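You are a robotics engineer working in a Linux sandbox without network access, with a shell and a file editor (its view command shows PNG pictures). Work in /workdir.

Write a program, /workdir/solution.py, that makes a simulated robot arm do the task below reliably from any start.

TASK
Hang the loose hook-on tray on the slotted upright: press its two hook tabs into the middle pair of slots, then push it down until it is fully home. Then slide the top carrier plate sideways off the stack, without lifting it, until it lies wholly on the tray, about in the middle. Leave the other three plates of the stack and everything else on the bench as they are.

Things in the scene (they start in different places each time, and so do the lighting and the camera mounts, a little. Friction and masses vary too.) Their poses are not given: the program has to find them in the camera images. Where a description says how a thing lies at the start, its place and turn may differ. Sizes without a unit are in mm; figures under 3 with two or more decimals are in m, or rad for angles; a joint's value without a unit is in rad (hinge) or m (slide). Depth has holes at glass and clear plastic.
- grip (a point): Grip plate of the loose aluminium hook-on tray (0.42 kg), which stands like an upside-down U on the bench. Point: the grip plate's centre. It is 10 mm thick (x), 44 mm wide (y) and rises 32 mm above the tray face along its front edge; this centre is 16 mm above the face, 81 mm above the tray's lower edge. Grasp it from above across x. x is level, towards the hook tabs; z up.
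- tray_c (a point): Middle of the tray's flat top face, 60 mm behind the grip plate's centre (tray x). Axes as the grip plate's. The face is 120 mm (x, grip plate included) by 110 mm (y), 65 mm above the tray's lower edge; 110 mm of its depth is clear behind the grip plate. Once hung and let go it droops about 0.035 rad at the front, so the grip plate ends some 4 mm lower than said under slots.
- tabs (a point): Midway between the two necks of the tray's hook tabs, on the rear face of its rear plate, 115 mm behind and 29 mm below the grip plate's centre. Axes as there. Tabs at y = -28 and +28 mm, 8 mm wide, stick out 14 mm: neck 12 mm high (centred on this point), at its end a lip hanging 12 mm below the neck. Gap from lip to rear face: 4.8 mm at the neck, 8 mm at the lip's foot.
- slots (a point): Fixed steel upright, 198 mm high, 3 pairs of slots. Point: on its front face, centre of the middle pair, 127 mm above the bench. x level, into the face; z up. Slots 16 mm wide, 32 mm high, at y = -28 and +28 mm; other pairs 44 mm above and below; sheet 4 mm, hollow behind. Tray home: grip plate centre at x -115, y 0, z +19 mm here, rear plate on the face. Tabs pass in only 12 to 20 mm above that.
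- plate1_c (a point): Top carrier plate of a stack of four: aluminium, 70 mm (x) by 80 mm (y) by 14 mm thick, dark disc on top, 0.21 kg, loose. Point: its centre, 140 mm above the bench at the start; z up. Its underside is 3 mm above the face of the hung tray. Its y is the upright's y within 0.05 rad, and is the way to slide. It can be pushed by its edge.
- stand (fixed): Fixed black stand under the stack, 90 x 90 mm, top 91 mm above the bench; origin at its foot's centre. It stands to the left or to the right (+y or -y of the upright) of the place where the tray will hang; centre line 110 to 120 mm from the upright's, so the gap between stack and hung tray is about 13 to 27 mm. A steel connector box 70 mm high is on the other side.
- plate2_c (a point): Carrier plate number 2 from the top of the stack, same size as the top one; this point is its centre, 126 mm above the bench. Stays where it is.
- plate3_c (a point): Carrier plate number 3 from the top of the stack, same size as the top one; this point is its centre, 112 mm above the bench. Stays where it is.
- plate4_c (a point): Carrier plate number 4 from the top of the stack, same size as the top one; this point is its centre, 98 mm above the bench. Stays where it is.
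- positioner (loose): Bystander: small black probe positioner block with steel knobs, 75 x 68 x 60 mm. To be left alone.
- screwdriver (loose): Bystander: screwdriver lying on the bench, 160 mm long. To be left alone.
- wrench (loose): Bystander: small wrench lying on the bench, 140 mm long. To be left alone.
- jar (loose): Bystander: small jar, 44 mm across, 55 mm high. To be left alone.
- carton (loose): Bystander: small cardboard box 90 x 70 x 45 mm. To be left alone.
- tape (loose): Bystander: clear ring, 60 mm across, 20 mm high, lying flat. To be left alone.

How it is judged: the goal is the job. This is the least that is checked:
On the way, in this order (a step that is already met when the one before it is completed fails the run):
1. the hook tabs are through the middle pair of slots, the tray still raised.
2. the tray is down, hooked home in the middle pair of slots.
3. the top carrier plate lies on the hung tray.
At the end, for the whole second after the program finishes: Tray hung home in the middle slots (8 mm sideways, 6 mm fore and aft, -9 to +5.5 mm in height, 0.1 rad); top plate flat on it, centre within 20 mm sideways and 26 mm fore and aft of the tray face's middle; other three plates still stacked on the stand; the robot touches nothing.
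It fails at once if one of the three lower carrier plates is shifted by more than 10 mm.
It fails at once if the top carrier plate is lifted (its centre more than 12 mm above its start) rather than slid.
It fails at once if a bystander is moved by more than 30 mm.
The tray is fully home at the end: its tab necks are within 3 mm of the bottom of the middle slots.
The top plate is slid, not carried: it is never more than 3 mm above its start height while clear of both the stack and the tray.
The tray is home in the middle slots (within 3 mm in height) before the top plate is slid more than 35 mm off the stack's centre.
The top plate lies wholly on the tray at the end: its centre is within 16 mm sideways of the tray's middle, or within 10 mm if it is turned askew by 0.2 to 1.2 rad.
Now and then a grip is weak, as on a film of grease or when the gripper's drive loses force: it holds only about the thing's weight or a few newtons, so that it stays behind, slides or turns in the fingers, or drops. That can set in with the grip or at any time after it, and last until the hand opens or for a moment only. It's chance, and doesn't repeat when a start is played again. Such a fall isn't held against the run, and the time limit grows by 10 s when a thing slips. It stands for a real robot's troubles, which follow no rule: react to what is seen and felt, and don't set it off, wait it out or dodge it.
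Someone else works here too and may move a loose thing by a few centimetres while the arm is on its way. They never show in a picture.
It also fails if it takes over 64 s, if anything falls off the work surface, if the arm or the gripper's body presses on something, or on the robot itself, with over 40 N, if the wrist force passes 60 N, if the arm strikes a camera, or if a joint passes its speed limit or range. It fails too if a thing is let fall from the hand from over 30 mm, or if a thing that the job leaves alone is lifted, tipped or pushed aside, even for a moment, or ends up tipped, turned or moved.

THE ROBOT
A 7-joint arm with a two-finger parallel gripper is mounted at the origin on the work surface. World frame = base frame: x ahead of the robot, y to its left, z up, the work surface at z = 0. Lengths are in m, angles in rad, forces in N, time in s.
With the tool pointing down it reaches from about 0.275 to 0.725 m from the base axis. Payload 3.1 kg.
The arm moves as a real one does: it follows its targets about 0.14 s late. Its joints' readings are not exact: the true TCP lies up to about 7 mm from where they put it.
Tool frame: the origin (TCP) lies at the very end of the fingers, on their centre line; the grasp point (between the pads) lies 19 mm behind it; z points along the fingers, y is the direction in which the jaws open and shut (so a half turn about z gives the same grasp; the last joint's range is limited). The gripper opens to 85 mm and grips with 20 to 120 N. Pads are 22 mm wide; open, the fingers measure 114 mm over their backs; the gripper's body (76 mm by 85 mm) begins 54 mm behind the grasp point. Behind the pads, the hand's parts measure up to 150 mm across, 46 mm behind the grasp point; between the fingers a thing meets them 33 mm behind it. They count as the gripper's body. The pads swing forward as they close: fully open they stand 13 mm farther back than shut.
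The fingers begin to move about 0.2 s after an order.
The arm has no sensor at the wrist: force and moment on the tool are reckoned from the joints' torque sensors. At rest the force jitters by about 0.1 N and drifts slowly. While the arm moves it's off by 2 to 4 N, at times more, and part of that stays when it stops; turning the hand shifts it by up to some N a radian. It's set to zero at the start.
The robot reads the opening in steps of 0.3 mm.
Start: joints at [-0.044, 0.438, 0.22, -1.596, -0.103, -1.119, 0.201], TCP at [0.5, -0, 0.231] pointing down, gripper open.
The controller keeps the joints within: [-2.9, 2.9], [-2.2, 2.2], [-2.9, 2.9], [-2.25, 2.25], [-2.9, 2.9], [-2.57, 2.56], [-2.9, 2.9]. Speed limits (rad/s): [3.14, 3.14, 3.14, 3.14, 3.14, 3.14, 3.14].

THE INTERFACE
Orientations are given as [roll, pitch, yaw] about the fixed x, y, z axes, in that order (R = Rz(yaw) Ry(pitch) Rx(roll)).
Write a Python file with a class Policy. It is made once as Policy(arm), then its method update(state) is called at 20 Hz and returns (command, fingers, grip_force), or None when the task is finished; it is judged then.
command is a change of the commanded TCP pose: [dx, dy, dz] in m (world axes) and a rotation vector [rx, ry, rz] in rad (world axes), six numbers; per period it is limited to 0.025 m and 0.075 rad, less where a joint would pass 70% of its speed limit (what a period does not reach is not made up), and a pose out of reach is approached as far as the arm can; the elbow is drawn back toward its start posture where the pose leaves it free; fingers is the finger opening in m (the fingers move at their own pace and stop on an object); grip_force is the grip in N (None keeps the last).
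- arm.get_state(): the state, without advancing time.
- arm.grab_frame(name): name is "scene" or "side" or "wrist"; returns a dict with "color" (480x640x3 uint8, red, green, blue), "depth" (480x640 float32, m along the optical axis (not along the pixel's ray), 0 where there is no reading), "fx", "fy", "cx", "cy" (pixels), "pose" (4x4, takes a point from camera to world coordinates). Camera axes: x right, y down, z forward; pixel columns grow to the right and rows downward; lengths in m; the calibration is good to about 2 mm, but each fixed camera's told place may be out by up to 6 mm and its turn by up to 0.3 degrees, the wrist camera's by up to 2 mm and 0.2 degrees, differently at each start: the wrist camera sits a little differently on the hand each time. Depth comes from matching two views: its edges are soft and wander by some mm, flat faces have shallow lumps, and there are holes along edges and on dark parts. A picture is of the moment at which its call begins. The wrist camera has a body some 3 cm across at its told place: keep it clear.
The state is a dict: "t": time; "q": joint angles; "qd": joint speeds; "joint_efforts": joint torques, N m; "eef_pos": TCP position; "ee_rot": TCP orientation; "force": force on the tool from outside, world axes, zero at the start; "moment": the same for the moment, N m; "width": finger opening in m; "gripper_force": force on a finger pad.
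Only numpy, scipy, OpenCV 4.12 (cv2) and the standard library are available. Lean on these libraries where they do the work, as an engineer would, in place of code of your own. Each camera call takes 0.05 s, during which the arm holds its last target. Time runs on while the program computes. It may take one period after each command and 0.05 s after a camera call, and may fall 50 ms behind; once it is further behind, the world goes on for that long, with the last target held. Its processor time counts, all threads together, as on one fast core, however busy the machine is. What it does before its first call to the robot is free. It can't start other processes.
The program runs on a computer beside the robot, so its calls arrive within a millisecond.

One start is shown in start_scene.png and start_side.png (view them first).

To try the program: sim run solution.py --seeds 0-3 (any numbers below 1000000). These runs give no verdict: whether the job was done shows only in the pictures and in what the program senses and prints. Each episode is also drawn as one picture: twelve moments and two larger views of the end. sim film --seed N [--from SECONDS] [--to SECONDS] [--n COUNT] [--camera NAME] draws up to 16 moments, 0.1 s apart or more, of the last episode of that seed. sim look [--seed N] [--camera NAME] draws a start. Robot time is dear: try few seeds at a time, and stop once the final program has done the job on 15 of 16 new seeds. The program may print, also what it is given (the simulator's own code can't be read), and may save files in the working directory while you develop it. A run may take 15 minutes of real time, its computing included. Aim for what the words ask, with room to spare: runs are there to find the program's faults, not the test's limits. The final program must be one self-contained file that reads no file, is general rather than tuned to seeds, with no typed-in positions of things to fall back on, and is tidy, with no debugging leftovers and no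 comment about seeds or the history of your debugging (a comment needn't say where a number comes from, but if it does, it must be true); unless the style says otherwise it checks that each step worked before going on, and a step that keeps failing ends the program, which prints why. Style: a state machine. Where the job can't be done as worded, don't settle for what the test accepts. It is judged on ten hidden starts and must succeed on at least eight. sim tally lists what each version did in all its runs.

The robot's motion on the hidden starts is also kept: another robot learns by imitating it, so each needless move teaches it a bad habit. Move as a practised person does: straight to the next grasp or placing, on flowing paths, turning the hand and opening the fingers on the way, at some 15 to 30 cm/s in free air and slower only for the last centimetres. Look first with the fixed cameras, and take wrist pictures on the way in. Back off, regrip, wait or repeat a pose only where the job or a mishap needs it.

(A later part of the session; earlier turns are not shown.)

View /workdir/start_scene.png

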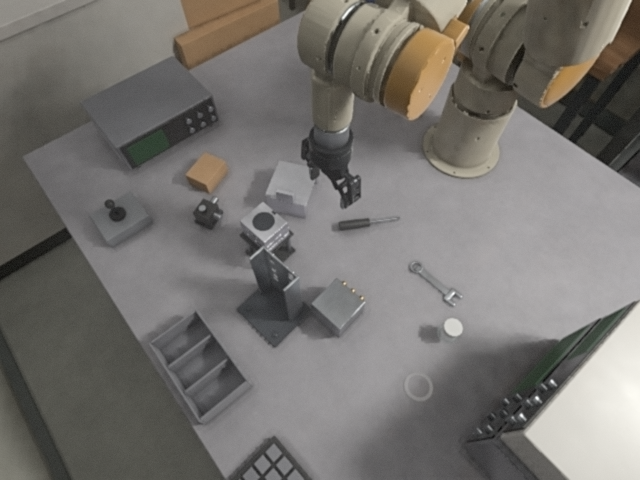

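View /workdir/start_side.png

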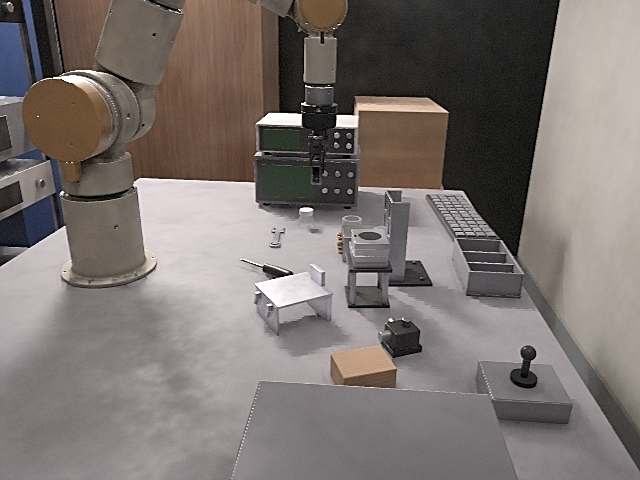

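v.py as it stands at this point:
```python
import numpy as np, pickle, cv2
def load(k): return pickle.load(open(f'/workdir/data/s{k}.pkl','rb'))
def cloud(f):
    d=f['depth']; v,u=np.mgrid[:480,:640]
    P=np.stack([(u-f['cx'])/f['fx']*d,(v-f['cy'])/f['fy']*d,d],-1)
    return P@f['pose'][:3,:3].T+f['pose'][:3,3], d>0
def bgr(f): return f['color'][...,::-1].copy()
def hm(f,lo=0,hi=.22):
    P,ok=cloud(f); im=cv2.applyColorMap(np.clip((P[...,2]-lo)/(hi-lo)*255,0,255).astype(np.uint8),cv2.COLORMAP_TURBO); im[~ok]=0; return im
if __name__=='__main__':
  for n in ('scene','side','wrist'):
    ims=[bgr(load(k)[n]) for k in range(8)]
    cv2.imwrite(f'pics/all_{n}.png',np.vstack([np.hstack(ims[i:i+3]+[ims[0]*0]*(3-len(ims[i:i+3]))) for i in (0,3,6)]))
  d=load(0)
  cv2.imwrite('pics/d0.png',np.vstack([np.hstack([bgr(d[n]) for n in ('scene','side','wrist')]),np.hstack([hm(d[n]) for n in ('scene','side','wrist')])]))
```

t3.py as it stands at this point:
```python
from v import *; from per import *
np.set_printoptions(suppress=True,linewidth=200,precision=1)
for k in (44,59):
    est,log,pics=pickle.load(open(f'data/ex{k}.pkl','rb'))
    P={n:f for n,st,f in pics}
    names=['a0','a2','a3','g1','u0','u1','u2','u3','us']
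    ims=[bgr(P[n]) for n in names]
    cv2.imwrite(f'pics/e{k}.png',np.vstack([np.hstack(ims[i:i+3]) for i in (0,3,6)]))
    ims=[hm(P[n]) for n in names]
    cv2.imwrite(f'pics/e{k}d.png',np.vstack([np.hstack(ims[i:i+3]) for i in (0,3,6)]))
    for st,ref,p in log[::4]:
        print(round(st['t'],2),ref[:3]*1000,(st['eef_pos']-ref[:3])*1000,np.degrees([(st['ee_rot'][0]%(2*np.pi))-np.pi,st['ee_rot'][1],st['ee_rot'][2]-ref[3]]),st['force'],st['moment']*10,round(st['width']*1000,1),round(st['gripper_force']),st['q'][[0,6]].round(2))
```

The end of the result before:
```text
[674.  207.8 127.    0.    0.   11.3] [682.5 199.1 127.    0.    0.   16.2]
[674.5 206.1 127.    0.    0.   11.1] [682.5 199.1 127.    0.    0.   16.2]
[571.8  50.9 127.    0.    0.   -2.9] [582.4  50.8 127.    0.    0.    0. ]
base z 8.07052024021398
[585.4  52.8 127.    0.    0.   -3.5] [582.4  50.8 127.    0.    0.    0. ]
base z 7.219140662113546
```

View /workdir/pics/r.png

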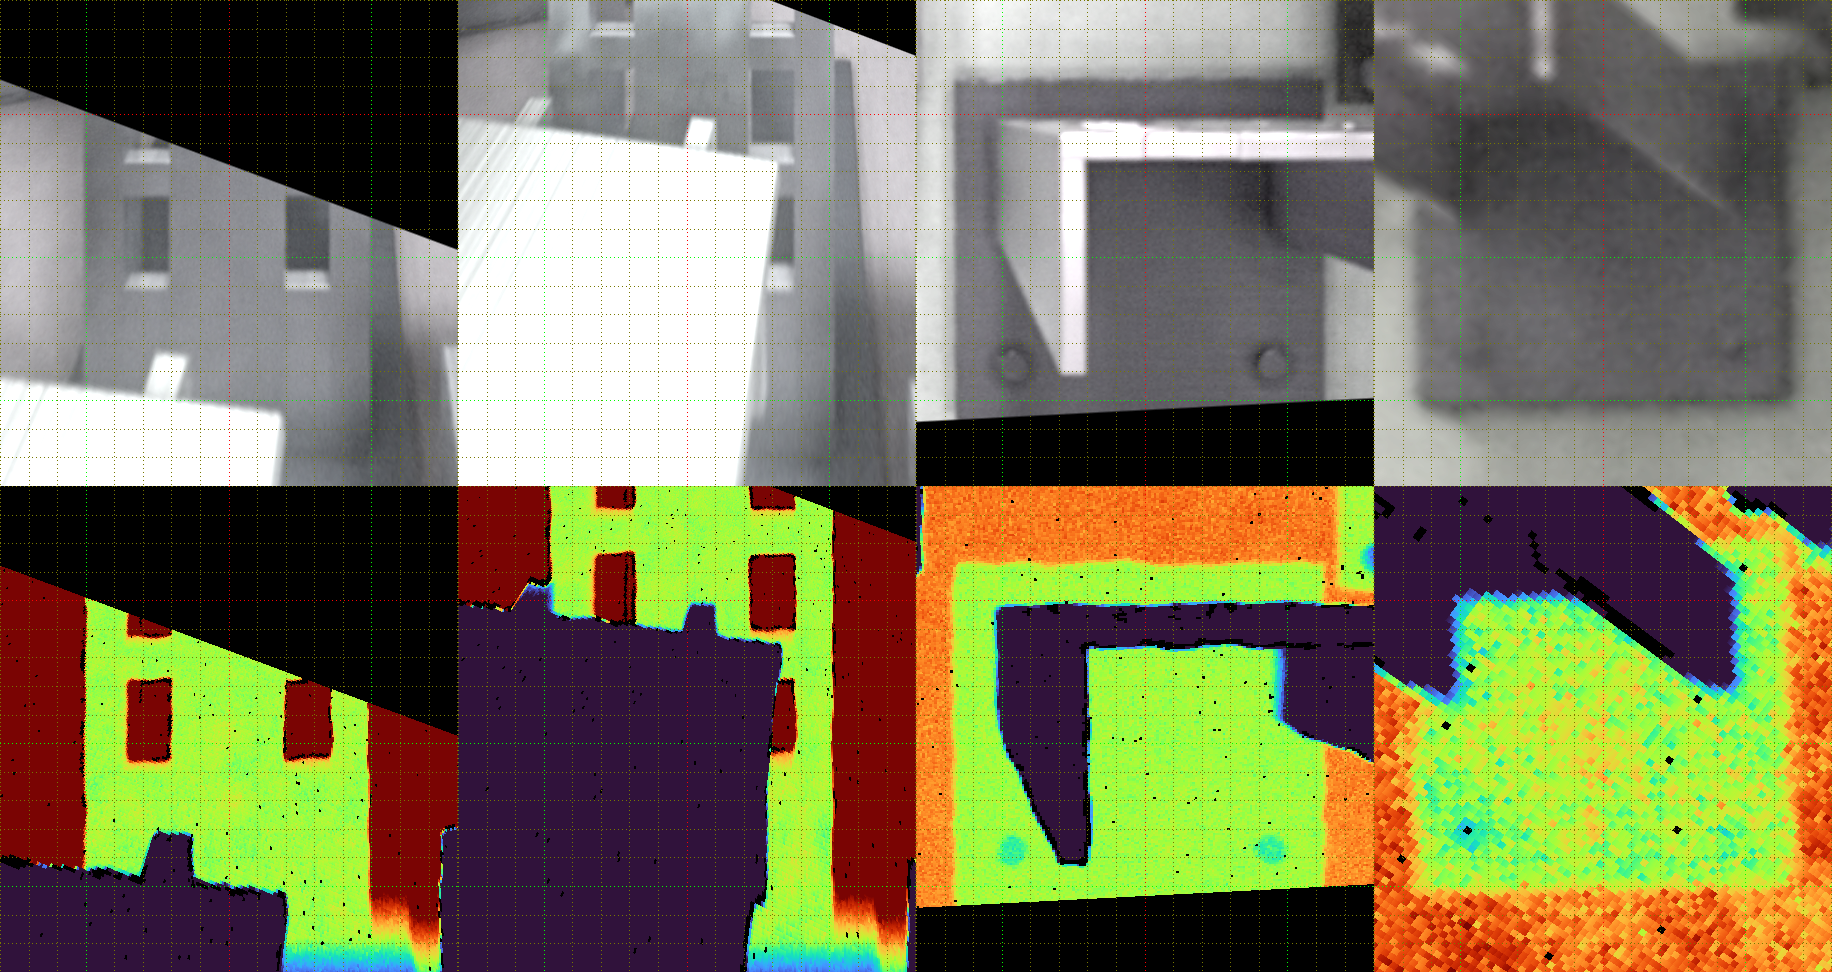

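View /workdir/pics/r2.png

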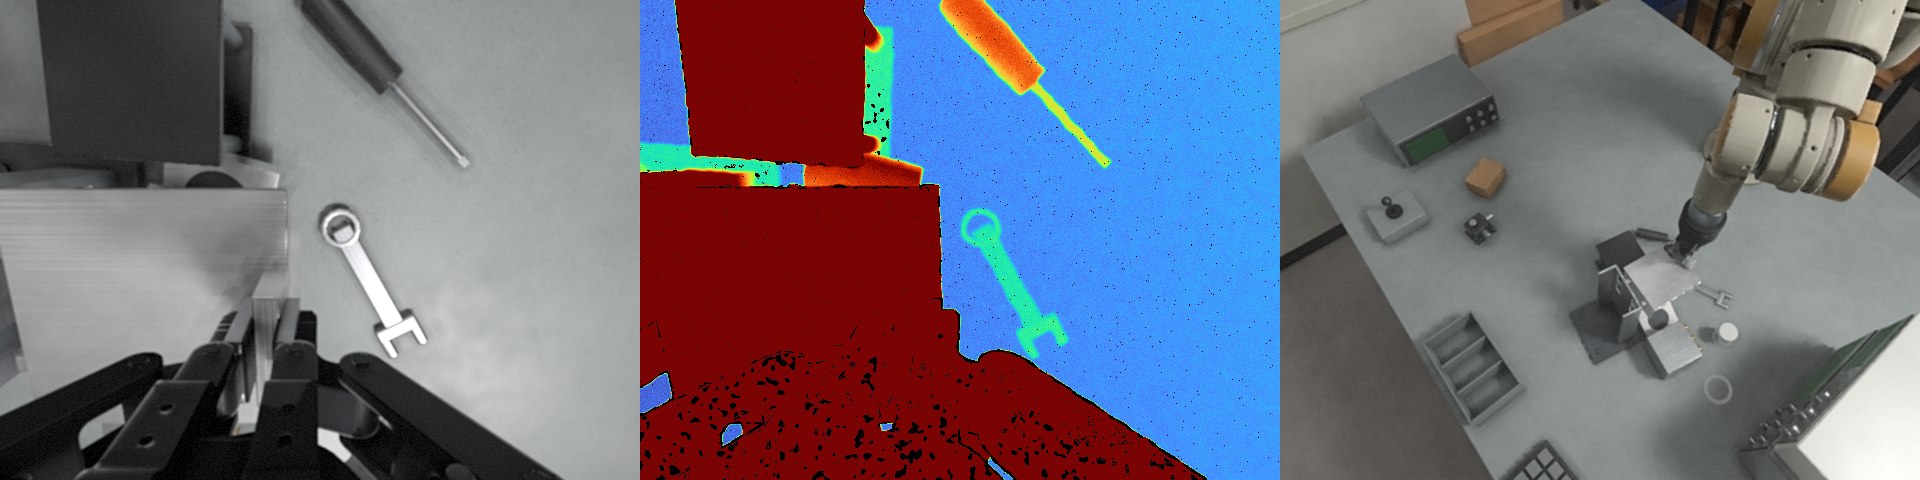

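```bash
cd /workdir; export OPENBLAS_NUM_THREADS=1; cat > head.py <<'E'
"""Hang the hook-on tray on the slotted upright, then slide the top carrier plate onto it.

The fixed cameras find the things, the wrist camera refines their poses on the way in, and a
state machine (Policy) does the job, checking each step by sight or by feel.
Poses are 4x4 matrices in the frames the task defines; lengths are in metres.
"""
import enum
import math
from collections import deque, namedtuple

import cv2
import numpy as np
from numpy.linalg import inv, norm
from scipy.spatial.transform import Rotation

cv2.setNumThreads(1)

# ---------------------------------------------------------------------------- geometry

X, Y, Z = np.eye(3)


def pose(x=0.0, y=0.0, z=0.0, yaw=0.0):
    c, s = math.cos(yaw), math.sin(yaw)
    return np.array([[c, -s, 0, x], [s, c, 0, y], [0, 0, 1, z], [0, 0, 0, 1.0]])


def rigid(position, rotation):
    T = pose(*position)
    T[:3, :3] = rotation.as_matrix()
    return T


def apply(T, points):
    return np.einsum("ij,...j->...i", T[:3, :3], points) + T[:3, 3]


def yaw_of(T):
    return math.atan2(T[1, 0], T[0, 0])


def tilt_of(T):
    return math.acos(min(1.0, T[2, 2]))


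def wrap(angle):
    return (angle + math.pi) % (2 * math.pi) - math.pi


def ease(s):
    s = np.clip(s, 0, 1)
    return s * s * (3 - 2 * s)


def grid(x, y, z=0.0, step=0.01):
    """Points filling a box; each of x, y, z is one value or a (from, to) pair."""
    axes = [np.linspace(*a, round(abs(a[1] - a[0]) / step) + 1) if np.ndim(a) else [a] for a in (x, y, z)]
    return np.stack(np.meshgrid(*axes), -1).reshape(-1, 3)


def ring(x, y, step=0.01):
    return np.vstack([grid(x, v, 0, step) for v in y] + [grid(v, y, 0, step) for v in x])


# ---------------------------------------------------------------------------- the things

GRIP_HEIGHT = 0.081           # grip plate's centre above the tray's lower edge
FACE = -0.016                 # tray face, from the grip plate's centre
TRAY_MIDDLE = 0.055           # likewise, along x
TRAY_REAR = 0.115
TAB_LENGTH = 0.014
SLOT_HEIGHT = 0.127
HOME_Z = 0.019                # grip plate of the hung tray, from the slots
RAISED_Z = HOME_Z + 0.016     # the same while the tabs pass in
BASE_TOP = 0.008 - SLOT_HEIGHT
PLATE_HEIGHT = 0.140
PLATE_HALF_Y = 0.040
STAND_HALF = 0.045


class Shape:
    """Sample points on a thing's flat faces and along their edges, for track()."""

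    def __init__(self, faces, edges):
        self.points = np.vstack([p for p, _ in faces])
        self.normals = np.vstack([np.tile(n, (len(p), 1)) for p, n in faces])
        self.edge_points = np.vstack([p for p, _, _ in edges])
        self.edge_normals = np.vstack([np.tile(n, (len(p), 1)) for p, n, _ in edges])
        self.edge_outwards = np.vstack([np.tile(o, (len(p), 1)) for p, _, o in edges])


def top_edges(x, y, z, step=0.004):
    """The four edges of a level rectangle, without the corners."""
    xs, ys = (x[0] + 0.005, x[1] - 0.005), (y[0] + 0.005, y[1] - 0.005)
    return [(grid(x[0], ys, z, step), Z, -X), (grid(x[1], ys, z, step), Z, X),
            (grid(xs, y[0], z, step), Z, -Y), (grid(xs, y[1], z, step), Z, Y)]


TRAY = Shape([(grid((0.015, 0.105), (-0.048, 0.048), FACE, 0.008), Z)],
             top_edges((-0.005, TRAY_REAR), (-0.055, 0.055), FACE))
PLATE = Shape([(grid((-0.03, 0.03), (-0.035, 0.035), 0.007, 0.007), Z)],
              top_edges((-0.035, 0.035), (-PLATE_HALF_Y, PLATE_HALF_Y), 0.007))
UPRIGHT = Shape(
    [(grid(0, y, (-0.1, 0.06), 0.008), -X) for y in (-0.043, (-0.012, 0.012), 0.043)]
    + [(grid((0.055, 0.105), (-0.03, 0.03), BASE_TOP), Z)],
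    top_edges((-0.015, 0.115), (-0.065, 0.065), BASE_TOP)
    + [(grid(0, s * 0.05, (-0.1, 0.06), 0.005), -X, s * Y) for s in (-1, 1)]
    + [(grid(0, y + s * 0.008, (z - 0.008, z + 0.012), 0.005), -X, -s * Y)
       for y in (-0.028, 0.028) for z in (-0.044, 0, 0.044) for s in (-1, 1)])

# Height-map templates: (places, lowest, highest, weight); the first part covers the origin.
TRAY_TEMPLATE = [(grid((-0.044, 0.054), (-0.049, 0.049), 0, 0.014), 0.055, 0.076, 1.0),
                 (grid((-0.057, -0.051), (-0.016, 0.016), 0, 0.006), 0.078, 0.115, 0.5),
                 (ring((-0.07, 0.072), (-0.064, 0.064), 0.012), 0.055, 0.21, -1.0)]
PLATE_TEMPLATE = [(grid((-0.03, 0.03), (-0.035, 0.035)), 0.139, 0.156, 1.0),
                  (ring((-0.043, 0.043), (-0.048, 0.048)), 0.139, 0.21, -1.0)]
UPRIGHT_TEMPLATE = [(np.vstack([grid(0, (-0.045, 0.045), 0, 0.006)]
                               + [grid((0.005, 0.035), y, 0, 0.006) for y in (-0.046, 0.046)]), 0.17, 0.21, 1.0),
                    (ring((-0.014, 0.052), (-0.064, 0.064)), 0.16, 0.21, -1.0),
                    (ring((0.055, 0.1), (-0.057, 0.057)), 0.004, 0.016, 1.0),
                    (ring((-0.025, 0.118), (-0.074, 0.074)), 0.004, 0.016, -1.0)]

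# ---------------------------------------------------------------------------- seeing


class View:
    """One depth picture, placed so that the bench in it lies at z = 0.

    `level` takes a pose from the frame the camera's place was told in to that levelled frame.
    """

    def __init__(self, frame):
        self.depth = cv2.medianBlur(frame["depth"], 3)
        self.focal = np.array([frame["fx"], frame["fy"]])
        self.centre = np.array([frame["cx"], frame["cy"]])
        self.camera = frame["pose"]
        self.level = self._levelling(self.cloud(8))
        self.camera = self.level @ frame["pose"]

    def _levelling(self, points):
        bench = points[(abs(points[:, 2]) < 0.018) & (np.hypot(points[:, 0], points[:, 1]) < 0.85)]
        if len(bench) < 100:
            return pose()
        pivot = self.camera[:3, 3]
        A = np.c_[bench[:, :2] - pivot[:2], np.ones(len(bench))]
        keep = abs(bench[:, 2] - np.median(bench[:, 2])) < 0.004
        for _ in range(5):
            plane = np.linalg.solve(A[keep].T @ A[keep], A[keep].T @ bench[keep, 2])
            error = abs(bench[:, 2] - A @ plane)
            keep = error <= 3.5 * np.median(error[keep])
        turn = Rotation.from_rotvec([-plane[1], plane[0], 0])
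        return rigid(pivot - turn.apply(pivot) - plane[2] * Z, turn)

    def cloud(self, step):
        """Points of every step-th pixel, without those that float at depth edges."""
        kernel = np.ones((3, 3), np.uint8)
        spread = (cv2.dilate(self.depth, kernel) - cv2.erode(self.depth, kernel))[::step, ::step]
        depth = self.depth[::step, ::step]
        v, u = np.nonzero((depth > 0) & (depth < 1.6) & (spread < 0.002 + 9 * depth / self.focal[0]))
        rays = np.c_[(np.c_[u, v] * step - self.centre) / self.focal, np.ones(len(u))]
        return apply(self.camera, rays * depth[v, u, None])

    def sink(self, T, points, normals):
        """How far the surface seen at each point of a thing at T lies below that point's face.

        NaN at a hole in the depth; -inf outside the picture or where the face is turned away.
        """
        M = inv(self.camera) @ T
        p = apply(M, points)
        facing = -np.sum(p * (normals @ M[:3, :3].T), -1)
        z = np.maximum(p[..., 2], 1e-3)
        u, v = np.moveaxis(np.rint(p[..., :2] / z[..., None] * self.focal + self.centre).astype(int), -1, 0)
        rows, columns = self.depth.shape
        seen = (u >= 0) & (u < columns) & (v >= 0) & (v < rows) & (facing > 0.2 * norm(p, axis=-1))
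        depth = self.depth[v * seen, u * seen]
        return np.where(seen, np.where(depth > 0, (depth / z - 1) * facing, np.nan), -np.inf)


def edge_offsets(view, shape, T, reach, pixel):
    """Probe across each edge for where the face drops away. Returns offsets and a validity mask."""
    across = np.linspace(-reach, reach, 32)
    probes = shape.edge_points[:, None] + across[:, None] * shape.edge_outwards[:, None]
    sink = view.sink(T, probes, shape.edge_normals[:, None]).clip(-1, 1)
    inner = sink[:, :3].mean(1)
    sink = sink - inner[:, None]
    drop = sink[:, -3:].mean(1)
    on_face = np.where(np.isnan(sink), 0.5, sink < np.minimum(drop / 2, 5 * pixel)[:, None])
    comes_back = (on_face - np.minimum.accumulate(on_face, 1) > 0.9).sum(1) > 2
    hidden = (sink < -0.002 - 2 * pixel).any(1)
    valid = (abs(inner) < reach) & (drop > 0.004) & ~hidden & ~comes_back & (np.isnan(sink).mean(1) < 0.4)
    return (2 * on_face.mean(1) - 1) * reach, valid


Fit = namedtuple("Fit", "pose faces edges")
ON_BENCH, LEVEL, FREE = [0, 1, 5], [0, 1, 2, 5], [0, 1, 2, 3, 4, 5]


def track(view, shape, guess, axes, reach):
    """Fit a shape to a view by its faces and their outlines, from a guess good to `reach`.

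    Only `axes` (x, y, z and the turns about them) may change, and what the view does not show
    stays as guessed. Also returns how many face and edge samples agree with the result.
    """
    pixel = norm(guess[:3, 3] - view.camera[:3, 3]) / view.focal[0]
    finest = 0.003 + 3 * pixel
    unknowns = axes + [6]  # the last one is how much the depth picture swells every outline
    prior = np.array([0.05] * 3 + [0.001] * 3 + [5.0])[unknowns]
    T, x = guess, np.zeros(7)
    for r in np.geomspace(max(reach, finest), finest, 5):
        sink = view.sink(T, shape.points, shape.normals)
        on_face = abs(sink) < r
        offset, on_edge = edge_offsets(view, shape, T, r, pixel)
        points = np.vstack([shape.points[on_face], shape.edge_points[on_edge]])
        ways = np.vstack([shape.normals[on_face], shape.edge_outwards[on_edge]])
        is_edge = np.arange(len(points)) >= on_face.sum()
        J = np.c_[ways, np.cross(points, ways), is_edge][:, unknowns]
        wanted = np.r_[-sink[on_face], offset[on_edge] - x[6]] + J @ x[unknowns]
        weight = np.ones(len(J))
        for _ in range(5):
            x[unknowns] = np.linalg.solve((J.T * weight) @ J + np.diag(prior), (J.T * weight) @ wanted)
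            error = wanted - J @ x[unknowns]
            weight = 1 / (1 + (4 * error / r) ** 2) ** 2
        T = guess @ rigid(x[:3], Rotation.from_rotvec(x[3:6]))
    agrees = abs(error) < finest / 3
    return Fit(T, int((agrees & ~is_edge).sum()), int((agrees & is_edge).sum()))


class HeightMap:
    """The highest point seen over each cell of the bench; -1 where nothing was seen."""

    CELL = 0.003
    CORNER = np.array([0.0, -0.8])
    SIZE = (300, 534)
    CEILING = 0.21      # just above the upright
    ROBOT_RADIUS = 0.2

    def __init__(self, points):
        points = points[(points[:, 2] < self.CEILING) & (np.hypot(points[:, 0], points[:, 1]) > self.ROBOT_RADIUS)]
        heights = np.full(self.SIZE, -1, np.float32)
        np.maximum.at(heights, self.cells(points), points[:, 2].astype(np.float32))
        self.heights = np.where(heights > -1, heights, cv2.dilate(heights, np.ones((3, 3), np.uint8)))

    def cells(self, points):
        index = ((points[..., :2] - self.CORNER) / self.CELL).astype(int)
        return tuple(np.moveaxis(index.clip(0, np.array(self.SIZE) - 1), -1, 0))

    def search(self, template, window, near=None, radius=None):
        """The best (score, x, y, yaw) of a template whose first part fills `window` cells square."""
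        masks = [(self.heights > low) & (self.heights < high) for _, low, high, _ in template]
        filled = cv2.blur(masks[0].astype(np.float32), (window, window))
        cells = np.argwhere(filled[::2, ::2] > 0.5) * 2
        places = (cells + 0.5) * self.CELL + self.CORNER
        if near is not None:
            close = norm(places - near, axis=1) < radius
            cells, places = cells[close], places[close]
        best = (-np.inf, 0.0, 0.0, 0.0)
        if len(cells) == 0:
            return best
        stride = np.array([self.SIZE[1], 1])
        values = [(mask + np.float32(0.4) * (self.heights == -1)).ravel() for mask in masks]
        for yaw in np.linspace(-math.pi, math.pi, 48, endpoint=False):
            score = 0
            for (points, _, _, weight), value in zip(template, values):
                offsets = np.rint(apply(pose(yaw=yaw), points)[:, :2] / self.CELL).astype(int)
                score += weight * value.take((cells @ stride)[:, None] + offsets @ stride, mode="clip").mean(1)
            best = max(best, (score.max(), *places[score.argmax()], yaw))
        return best
E
cat > t5.py <<'E'
from v import load,pickle; from head import *
import time
def show(T): return np.r_[T[:3,3]*1000,Rotation.from_matrix(T[:3,:3]).as_euler('xyz',degrees=True)].round(1)
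def sf(f): return f'{show(f.pose)} {f.faces} {f.edges}'
np.set_printoptions(suppress=True,linewidth=200)
if __name__=='__main__':
  for k in range(8):
    d=load(k); t=time.process_time()
    sc,sd,w=[View(d[n]) for n in('scene','side','wrist')]
    H=HeightMap(np.vstack([sc.cloud(1),sd.cloud(1)]))
    a=H.search(TRAY_TEMPLATE,21); b=H.search(PLATE_TEMPLATE,15); c=H.search(UPRIGHT_TEMPLATE,1,b[1:3],.18)
    print(k,time.process_time()-t,np.round([a[0],b[0],c[0]],2))
    T=pose(a[1],a[2],.081,a[3])@pose(-.055); print(' tray',show(T)); 
    for v in (sc,sd,w): print('    ',sf(track(v,TRAY,T,ON_BENCH,.018)))
    T=pose(c[1],c[2],.127,c[3])@pose(-.006); print(' up  ',show(T)); t=time.process_time()
    U=track(sc,UPRIGHT,T,ON_BENCH,.02); print('    ',sf(U),time.process_time()-t); Uw=track(w,UPRIGHT,U.pose,ON_BENCH,.012); print('    ',sf(Uw))
    T=pose(b[1],b[2],.14,yaw_of(U.pose)); P=track(sc,PLATE,T,LEVEL,.012); Pw=track(w,PLATE,P.pose,LEVEL,.014)
    print(' pl',sf(P),sf(Pw),'\n   rel',show(inv(U.pose)@P.pose),show(inv(Uw.pose)@Pw.pose))
  for k in (44,59):
    est,log,pics=pickle.load(open(f'data/ex{k}.pkl','rb')); held=None
    for n,st,f in pics:
        if f['fx']>400: continue
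        t=time.process_time(); v=View(f); hand=rigid(st['eef_pos'],Rotation.from_euler('xyz',st['ee_rot']))
        if n[0]=='a' or n=='g0': F=track(v,TRAY,est[0],FREE,.015)
        else: F=track(v,TRAY,v.level@hand@held,FREE,.012)
        held=inv(v.level@hand)@F.pose
        print(n,round(time.process_time()-t,3),sf(F),'held',show(held),'L',show(inv(hand)@inv(v.level)@hand), 'mount',show(inv(hand)@f['pose'])[:3])
        if n[0]=='u': print('      up',sf(track(v,UPRIGHT,pose(.674,.207,.127,.195) if k==59 else est[1]@pose(-.005),ON_BENCH,.012)))
E
python3 t5.py
```

```text
0 1.271393527 [1.28 0.91 1.66]
 tray [ 445.9 -340.    81.     0.     0.    30. ]
     [ 454.  -339.5   81.     0.     0.    40. ] 156 84
     [ 451.5 -342.2   81.     0.     0.    36.3] 122 67
     [ 447.1 -338.4   81.     0.     0.    39.2] 48 41
 up   [571.7 157.1 127.    0.    0.  -15. ]
     [571.  156.6 127.    0.    0.  -11.5] 42 78 0.024483560000000182
     [576.7 156.4 127.    0.    0.  -11.1] 35 42
 pl [506.2  61.8 140.7   0.    0.  -12.5] 108 68 [502.2  60.9 140.2   0.    0.  -10.7] 110 69 
   rel [ -44.5 -105.9   13.7    0.     0.    -1. ] [ -54.7 -108.    13.2    0.     0.     0.5]
1 0.5574458979999997 [1.4  0.97 1.72]
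 tray [ 590.7 -264.    81.     0.     0.   -97.5]
     [ 592.2 -262.4   81.     0.     0.   -98.1] 137 94
     [ 591.5 -278.1   81.     0.     0.   -96.2] 146 79
     [ 588.5 -257.8   81.     0.     0.   -97.9] 2 12
 up   [673.7 201.9 127.    0.    0.   15. ]
     [668.8 204.5 127.    0.    0.   10.4] 42 73 0.021786457000000148
     [675.1 205.7 127.    0.    0.   10.8] 0 11
 pl [650.8  78.6 140.    0.    0.   11.1] 108 65 [646.2  79.5 140.2   0.    0.   10.3] 36 29 
   rel [ -40.4 -120.5   13.     0.     0.     0.7] [ -52.  -118.5   13.2    0.     0.    -0.5]
2 0.260283335 [1.45 0.91 1.7 ]
 tray [ 382.  -344.1   81.     0.     0.    52.5]
     [ 385.9 -333.7   81.     0.     0.    51. ] 155 59
     [ 383.9 -345.3   81.     0.     0.    50.5] 125 82
     [ 380.6 -340.2   81.     0.     0.    51.8] 86 52
 up   [625.6 162.3 127.    0.    0.   -7.5]
     [621.7 162.7 127.    0.    0.   -9. ] 40 71 0.020112314000000353
     [630.7 159.6 127.    0.    0.   -9.8] 0 33
 pl [558.5  59.6 140.4   0.    0.  -11.5] 110 62 [557.1  57.2 140.7   0.    0.  -11.1] 110 67 
   rel [ -46.2 -111.7   13.4    0.     0.    -2.5] [ -55.3 -113.4   13.7    0.     0.    -1.3]
3 0.7240406849999994 [1.2  0.95 1.61]
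 tray [ 370.  -218.1   81.     0.     0.    52.5]
     [ 379.  -210.5   81.     0.     0.    62.5] 74 51
     [ 372.9 -220.2   81.     0.     0.    58.9] 115 62
     [ 367.5 -217.7   81.     0.     0.    59. ] 130 53
 up   [643.5 161.5 127.    0.    0.    0. ]
     [639.9 164.3 127.    0.    0.    2.3] 42 74 0.021863151999999886
     [648.5 159.9 127.    0.    0.    2.3] 49 33
 pl [605.2  44.3 139.9   0.    0.    4.1] 110 63 [601.1  39.6 140.7   0.    0.    0.7] 110 50 
   rel [ -39.5 -118.5   12.9    0.     0.     1.8] [ -52.1 -118.3   13.7    0.     0.    -1.6]
4 0.24868014099999947 [1.28 0.92 1.67]
 tray [ 412.5 -147.7   81.     0.     0.  -112.5]
     [ 415.3 -139.9   81.     0.     0.  -112.9] 43 49
     [ 416.1 -153.3   81.     0.     0.  -114.8] 153 72
     [ 415.3 -140.3   81.     0.     0.  -114. ] 111 59
 up   [631.6 168.3 127.    0.    0.   -7.5]
     [630.  171.8 127.    0.    0.   -8.7] 42 70 0.024295685999999428
     [639.2 169.8 127.    0.    0.   -9.8] 0 28
 pl [572.4  69.  140.1   0.    0.   -9.2] 109 67 [569.6  66.3 139.8   0.    0.  -10.2] 110 68 
   rel [ -41.5 -110.3   13.1    0.     0.    -0.5] [ -51.  -113.8   12.8    0.     0.    -0.4]
5 0.451557062 [1.34 0.87 1.77]
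 tray [ 436.  -402.1   81.     0.     0.    60. ]
     [ 442.5 -392.3   81.     0.     0.    63. ] 150 73
     [ 430.  -409.1   81.     0.     0.    61.6] 114 66
     [ 431.5 -398.5   81.     0.     0.    61.9] 3 10
 up   [691.5  83.5 127.    0.    0.    0. ]
     [685.3  88.5 127.    0.    0.   -4.3] 42 71 0.03385705300000019
     [689.7  88.2 127.    0.    0.   -3.6] 0 2
 pl [646.5 206.4 140.    0.    0.   -4.4] 110 69 [646.5 206.4 140.    0.    0.   -4.4] 0 0 
   rel [-47.5 114.7  13.    0.    0.   -0.2] [-50.5 115.3  13.    0.    0.   -0.8]
6 0.44901335499999995 [1.34 0.85 1.66]
 tray [ 439.9 -256.    81.     0.     0.    30. ]
     [ 453.3 -253.1   81.     0.     0.    33.1] 156 78
     [ 441.9 -260.8   81.     0.     0.    32.3] 140 80
     [ 439.8 -259.3   81.     0.     0.    34. ] 152 72
 up   [577.5  47.5 127.    0.    0.    0. ]
     [569.1  52.  127.    0.    0.   -2.3] 41 69 0.024209049000000427
     [574.9  48.1 127.    0.    0.   -2.6] 27 75
 pl [535.9 169.1 140.2   0.    0.   -4.2] 110 70 [530.5 162.5 140.1   0.    0.   -3.8] 62 34 
   rel [-37.9 115.7  13.2   0.    0.   -1.9] [-49.5 112.3  13.1   0.    0.   -1.2]
7 0.34721091899999923 [1.36 0.9  1.65]
 tray [ 418.5 -279.7   81.     0.     0.   -67.5]
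     [ 421.7 -279.6   81.     0.     0.   -65.3] 143 82
     [ 423.8 -287.7   81.     0.     0.   -66.5] 155 81
     [ 421.3 -279.5   81.     0.     0.   -66.6] 8 25
 up   [547.6 240.3 127.    0.    0.   -7.5]
     [544.5 242.  127.    0.    0.   -6.6] 42 74 0.024726832999999893
     [542.5 240.3 127.    0.    0.   -6.2] 38 49
 pl [490.8 133.4 139.7   0.    0.   -7.3] 109 66 [489.  130.8 140.8   0.    0.   -6.4] 105 56 
   rel [ -40.9 -114.    12.7    0.     0.    -0.8] [ -41.4 -114.6   13.8    0.     0.    -0.2]
a0 0.162 [ 445.6 -339.5   80.9   -0.    -0.1   39.5] 156 97 held [  41.2  111.4  127.1 -178.6   -0.1  -71.1] L [-1.6 -0.6  3.7  0.2 -0.6  0. ] mount [  69.5   22.  -142.2]
a1 0.077 [ 446.3 -338.8   80.9   -0.    -0.1   39.5] 156 96 held [  19.4   40.9  116.4 -178.5    0.   -81.5] L [-1.6 -0.6  3.8  0.2 -0.6  0. ] mount [  69.5   22.  -142.2]
a2 0.026 [ 446.8 -338.8   81.    -0.     0.    39.6] 155 91 held [  -9.7   -3.   106.8 -178.8    0.2  -89.2] L [-1.6 -0.5  3.8  0.2 -0.6  0. ] mount [  69.5   22.  -142.2]
a3 0.028 [ 446.3 -338.6   81.    -0.     0.    39.5] 132 77 held [  -9.    -3.    52.2 -178.7    0.2  -89.2] L [-1.5 -0.5  3.6  0.2 -0.6  0. ] mount [  69.5   22.  -142.2]
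a4 0.028 [ 445.9 -338.1   81.1    0.     0.1   39.7] 107 43 held [  -5.    -1.    -5.3 -178.7    0.3  -90.8] L [-1.5 -0.5  3.4  0.2 -0.6 -0. ] mount [  69.5   22.  -142.2]
g0 0.024 [ 444.2 -340.9   82.    -0.     0.3   39.1] 106 49 held [  -4.2    2.4   -5.9 -178.7   -0.1  -90.2] L [-1.5 -0.5  3.3  0.2 -0.6  0. ] mount [  69.5   22.  -142.2]
g1 0.027 [ 444.5 -340.7  171.8   -0.1    0.1   39.2] 105 46 held [  -3.9    2.6   -5.8 -178.8    0.   -90.3] L [-1.5 -0.5  3.7  0.2 -0.6  0. ] mount [  69.5   22.  -142.2]
u0 0.028 [328.5 190.4 171.7   0.6  -0.   -7. ] 106 48 held [  -4.     2.6   -5.7 -179.    -0.2  -90.2] L [ 0.7  0.7  2.8 -0.3  0.3 -0. ] mount [  69.5   22.  -142.2]
      up [569.  157.7 127.    0.    0.   -7. ] 0 2
u1 0.029 [377.7 184.4 165.8   0.5   0.   -6.8] 105 50 held [  -3.8    2.4   -5.7 -178.9   -0.2  -90.3] L [ 0.5  0.8  3.  -0.3  0.2 -0. ] mount [  69.5   22.  -142.2]
      up [572.7 156.8 127.    0.    0.   -9.9] 5 5
u2 0.027 [407.8 181.  166.    0.4  -0.   -7. ] 106 49 held [  -4.1    2.5   -5.7 -179.    -0.2  -90.1] L [ 0.4  0.8  3.1 -0.3  0.2 -0. ] mount [  69.5   22.  -142.2]
      up [572.5 158.1 127.    0.    0.  -10.4] 6 15
u3 0.027 [432.6 177.6 166.2   0.5  -0.   -6.7] 105 48 held [  -3.9    2.6   -5.8 -178.9   -0.2  -90.3] L [ 0.4  0.9  3.2 -0.3  0.2 -0. ] mount [  69.5   22.  -142.2]
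      up [572.6 157.9 127.    0.    0.  -10.4] 7 20
a0 0.034 [ 588.8 -258.2   81.     0.     0.1  -97.2] 153 95 held [ 30.5  83.3 125.8 178.6  -0.5  92.3] L [-1.4 -0.8  4.   0.3 -0.5  0. ] mount [  69.5   22.  -142.2]
a1 0.029 [ 589.6 -258.1   80.9    0.    -0.   -96.8] 156 95 held [  4.   19.9 113.1 178.7  -0.5  90. ] L [-1.4 -0.9  4.1  0.4 -0.5  0. ] mount [  69.5   22.  -142.2]
a2 0.032 [ 590.2 -258.    80.9   -0.    -0.   -97.2] 153 86 held [-11.7  -6.8 107.9 178.6  -0.4  89.9] L [-1.3 -0.9  4.1  0.4 -0.5  0. ] mount [  69.5   22.  -142.2]
a3 0.029 [ 590.  -257.8   81.     0.     0.1  -97.1] 139 75 held [ -8.9  -8.4  53.3 178.8  -0.6  89.7] L [-1.3 -1.   4.   0.4 -0.5  0. ] mount [  69.5   22.  -142.2]
a4 0.03 [ 589.8 -257.3   80.9   -0.1   -0.   -97.4] 108 63 held [ -6.9  -3.2  -4.6 178.6  -0.5  90.5] L [-1.3 -1.   3.9  0.4 -0.5  0. ] mount [  69.5   22.  -142.2]
g0 0.029 [ 590.1 -259.3   81.1   -0.     0.1  -97.2] 122 65 held [ -6.8  -0.3  -4.8 178.7  -0.6  90.4] L [-1.3 -1.   3.9  0.4 -0.5  0. ] mount [  69.5   22.  -142.2]
g1 0.022 [ 589.5 -259.6  169.8    0.6    0.2  -97.1] 122 64 held [ -6.6  -0.4  -4.1 179.4  -0.5  90.2] L [-1.3 -1.   4.   0.4 -0.5  0. ] mount [  69.5   22.  -142.2]
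u0 0.023 [448.9 122.5 169.4   1.   -0.2  15.9] 122 66 held [  -6.1   -0.6   -3.5 -179.7   -0.4   90.2] L [ 0.  -1.5  3.1  0.6  0.   0. ] mount [  69.5   22.  -142.2]
      up [674.  207.  127.    0.    0.   11.9] 13 56
u1 0.02 [497.8 136.6 164.9   0.9  -0.2  16. ] 123 62 held [  -5.9   -0.4   -3.6 -179.7   -0.5   90.3] L [ 0.1 -1.5  3.4  0.6  0.1  0. ] mount [  69.5   22.  -142.2]
      up [675.5 207.4 127.    0.    0.   11.2] 65 79
u2 0.021 [526.6 144.4 165.    0.8  -0.1  16.1] 123 62 held [  -6.2   -0.3   -3.6 -179.8   -0.6   90.2] L [ 0.2 -1.5  3.5  0.6  0.1  0. ] mount [  69.5   22.  -142.2]
      up [675.5 207.7 127.    0.    0.   11. ] 63 101
u3 0.02 [550.5 151.6 165.1   0.8  -0.1  16.1] 122 65 held [  -6.3   -0.6   -3.6 -179.7   -0.6   90.3] L [ 0.2 -1.5  3.7  0.6  0.1  0. ] mount [  69.5   22.  -142.2]
      up [675.7 207.7 127.    0.    0.   11.2] 62 104
```

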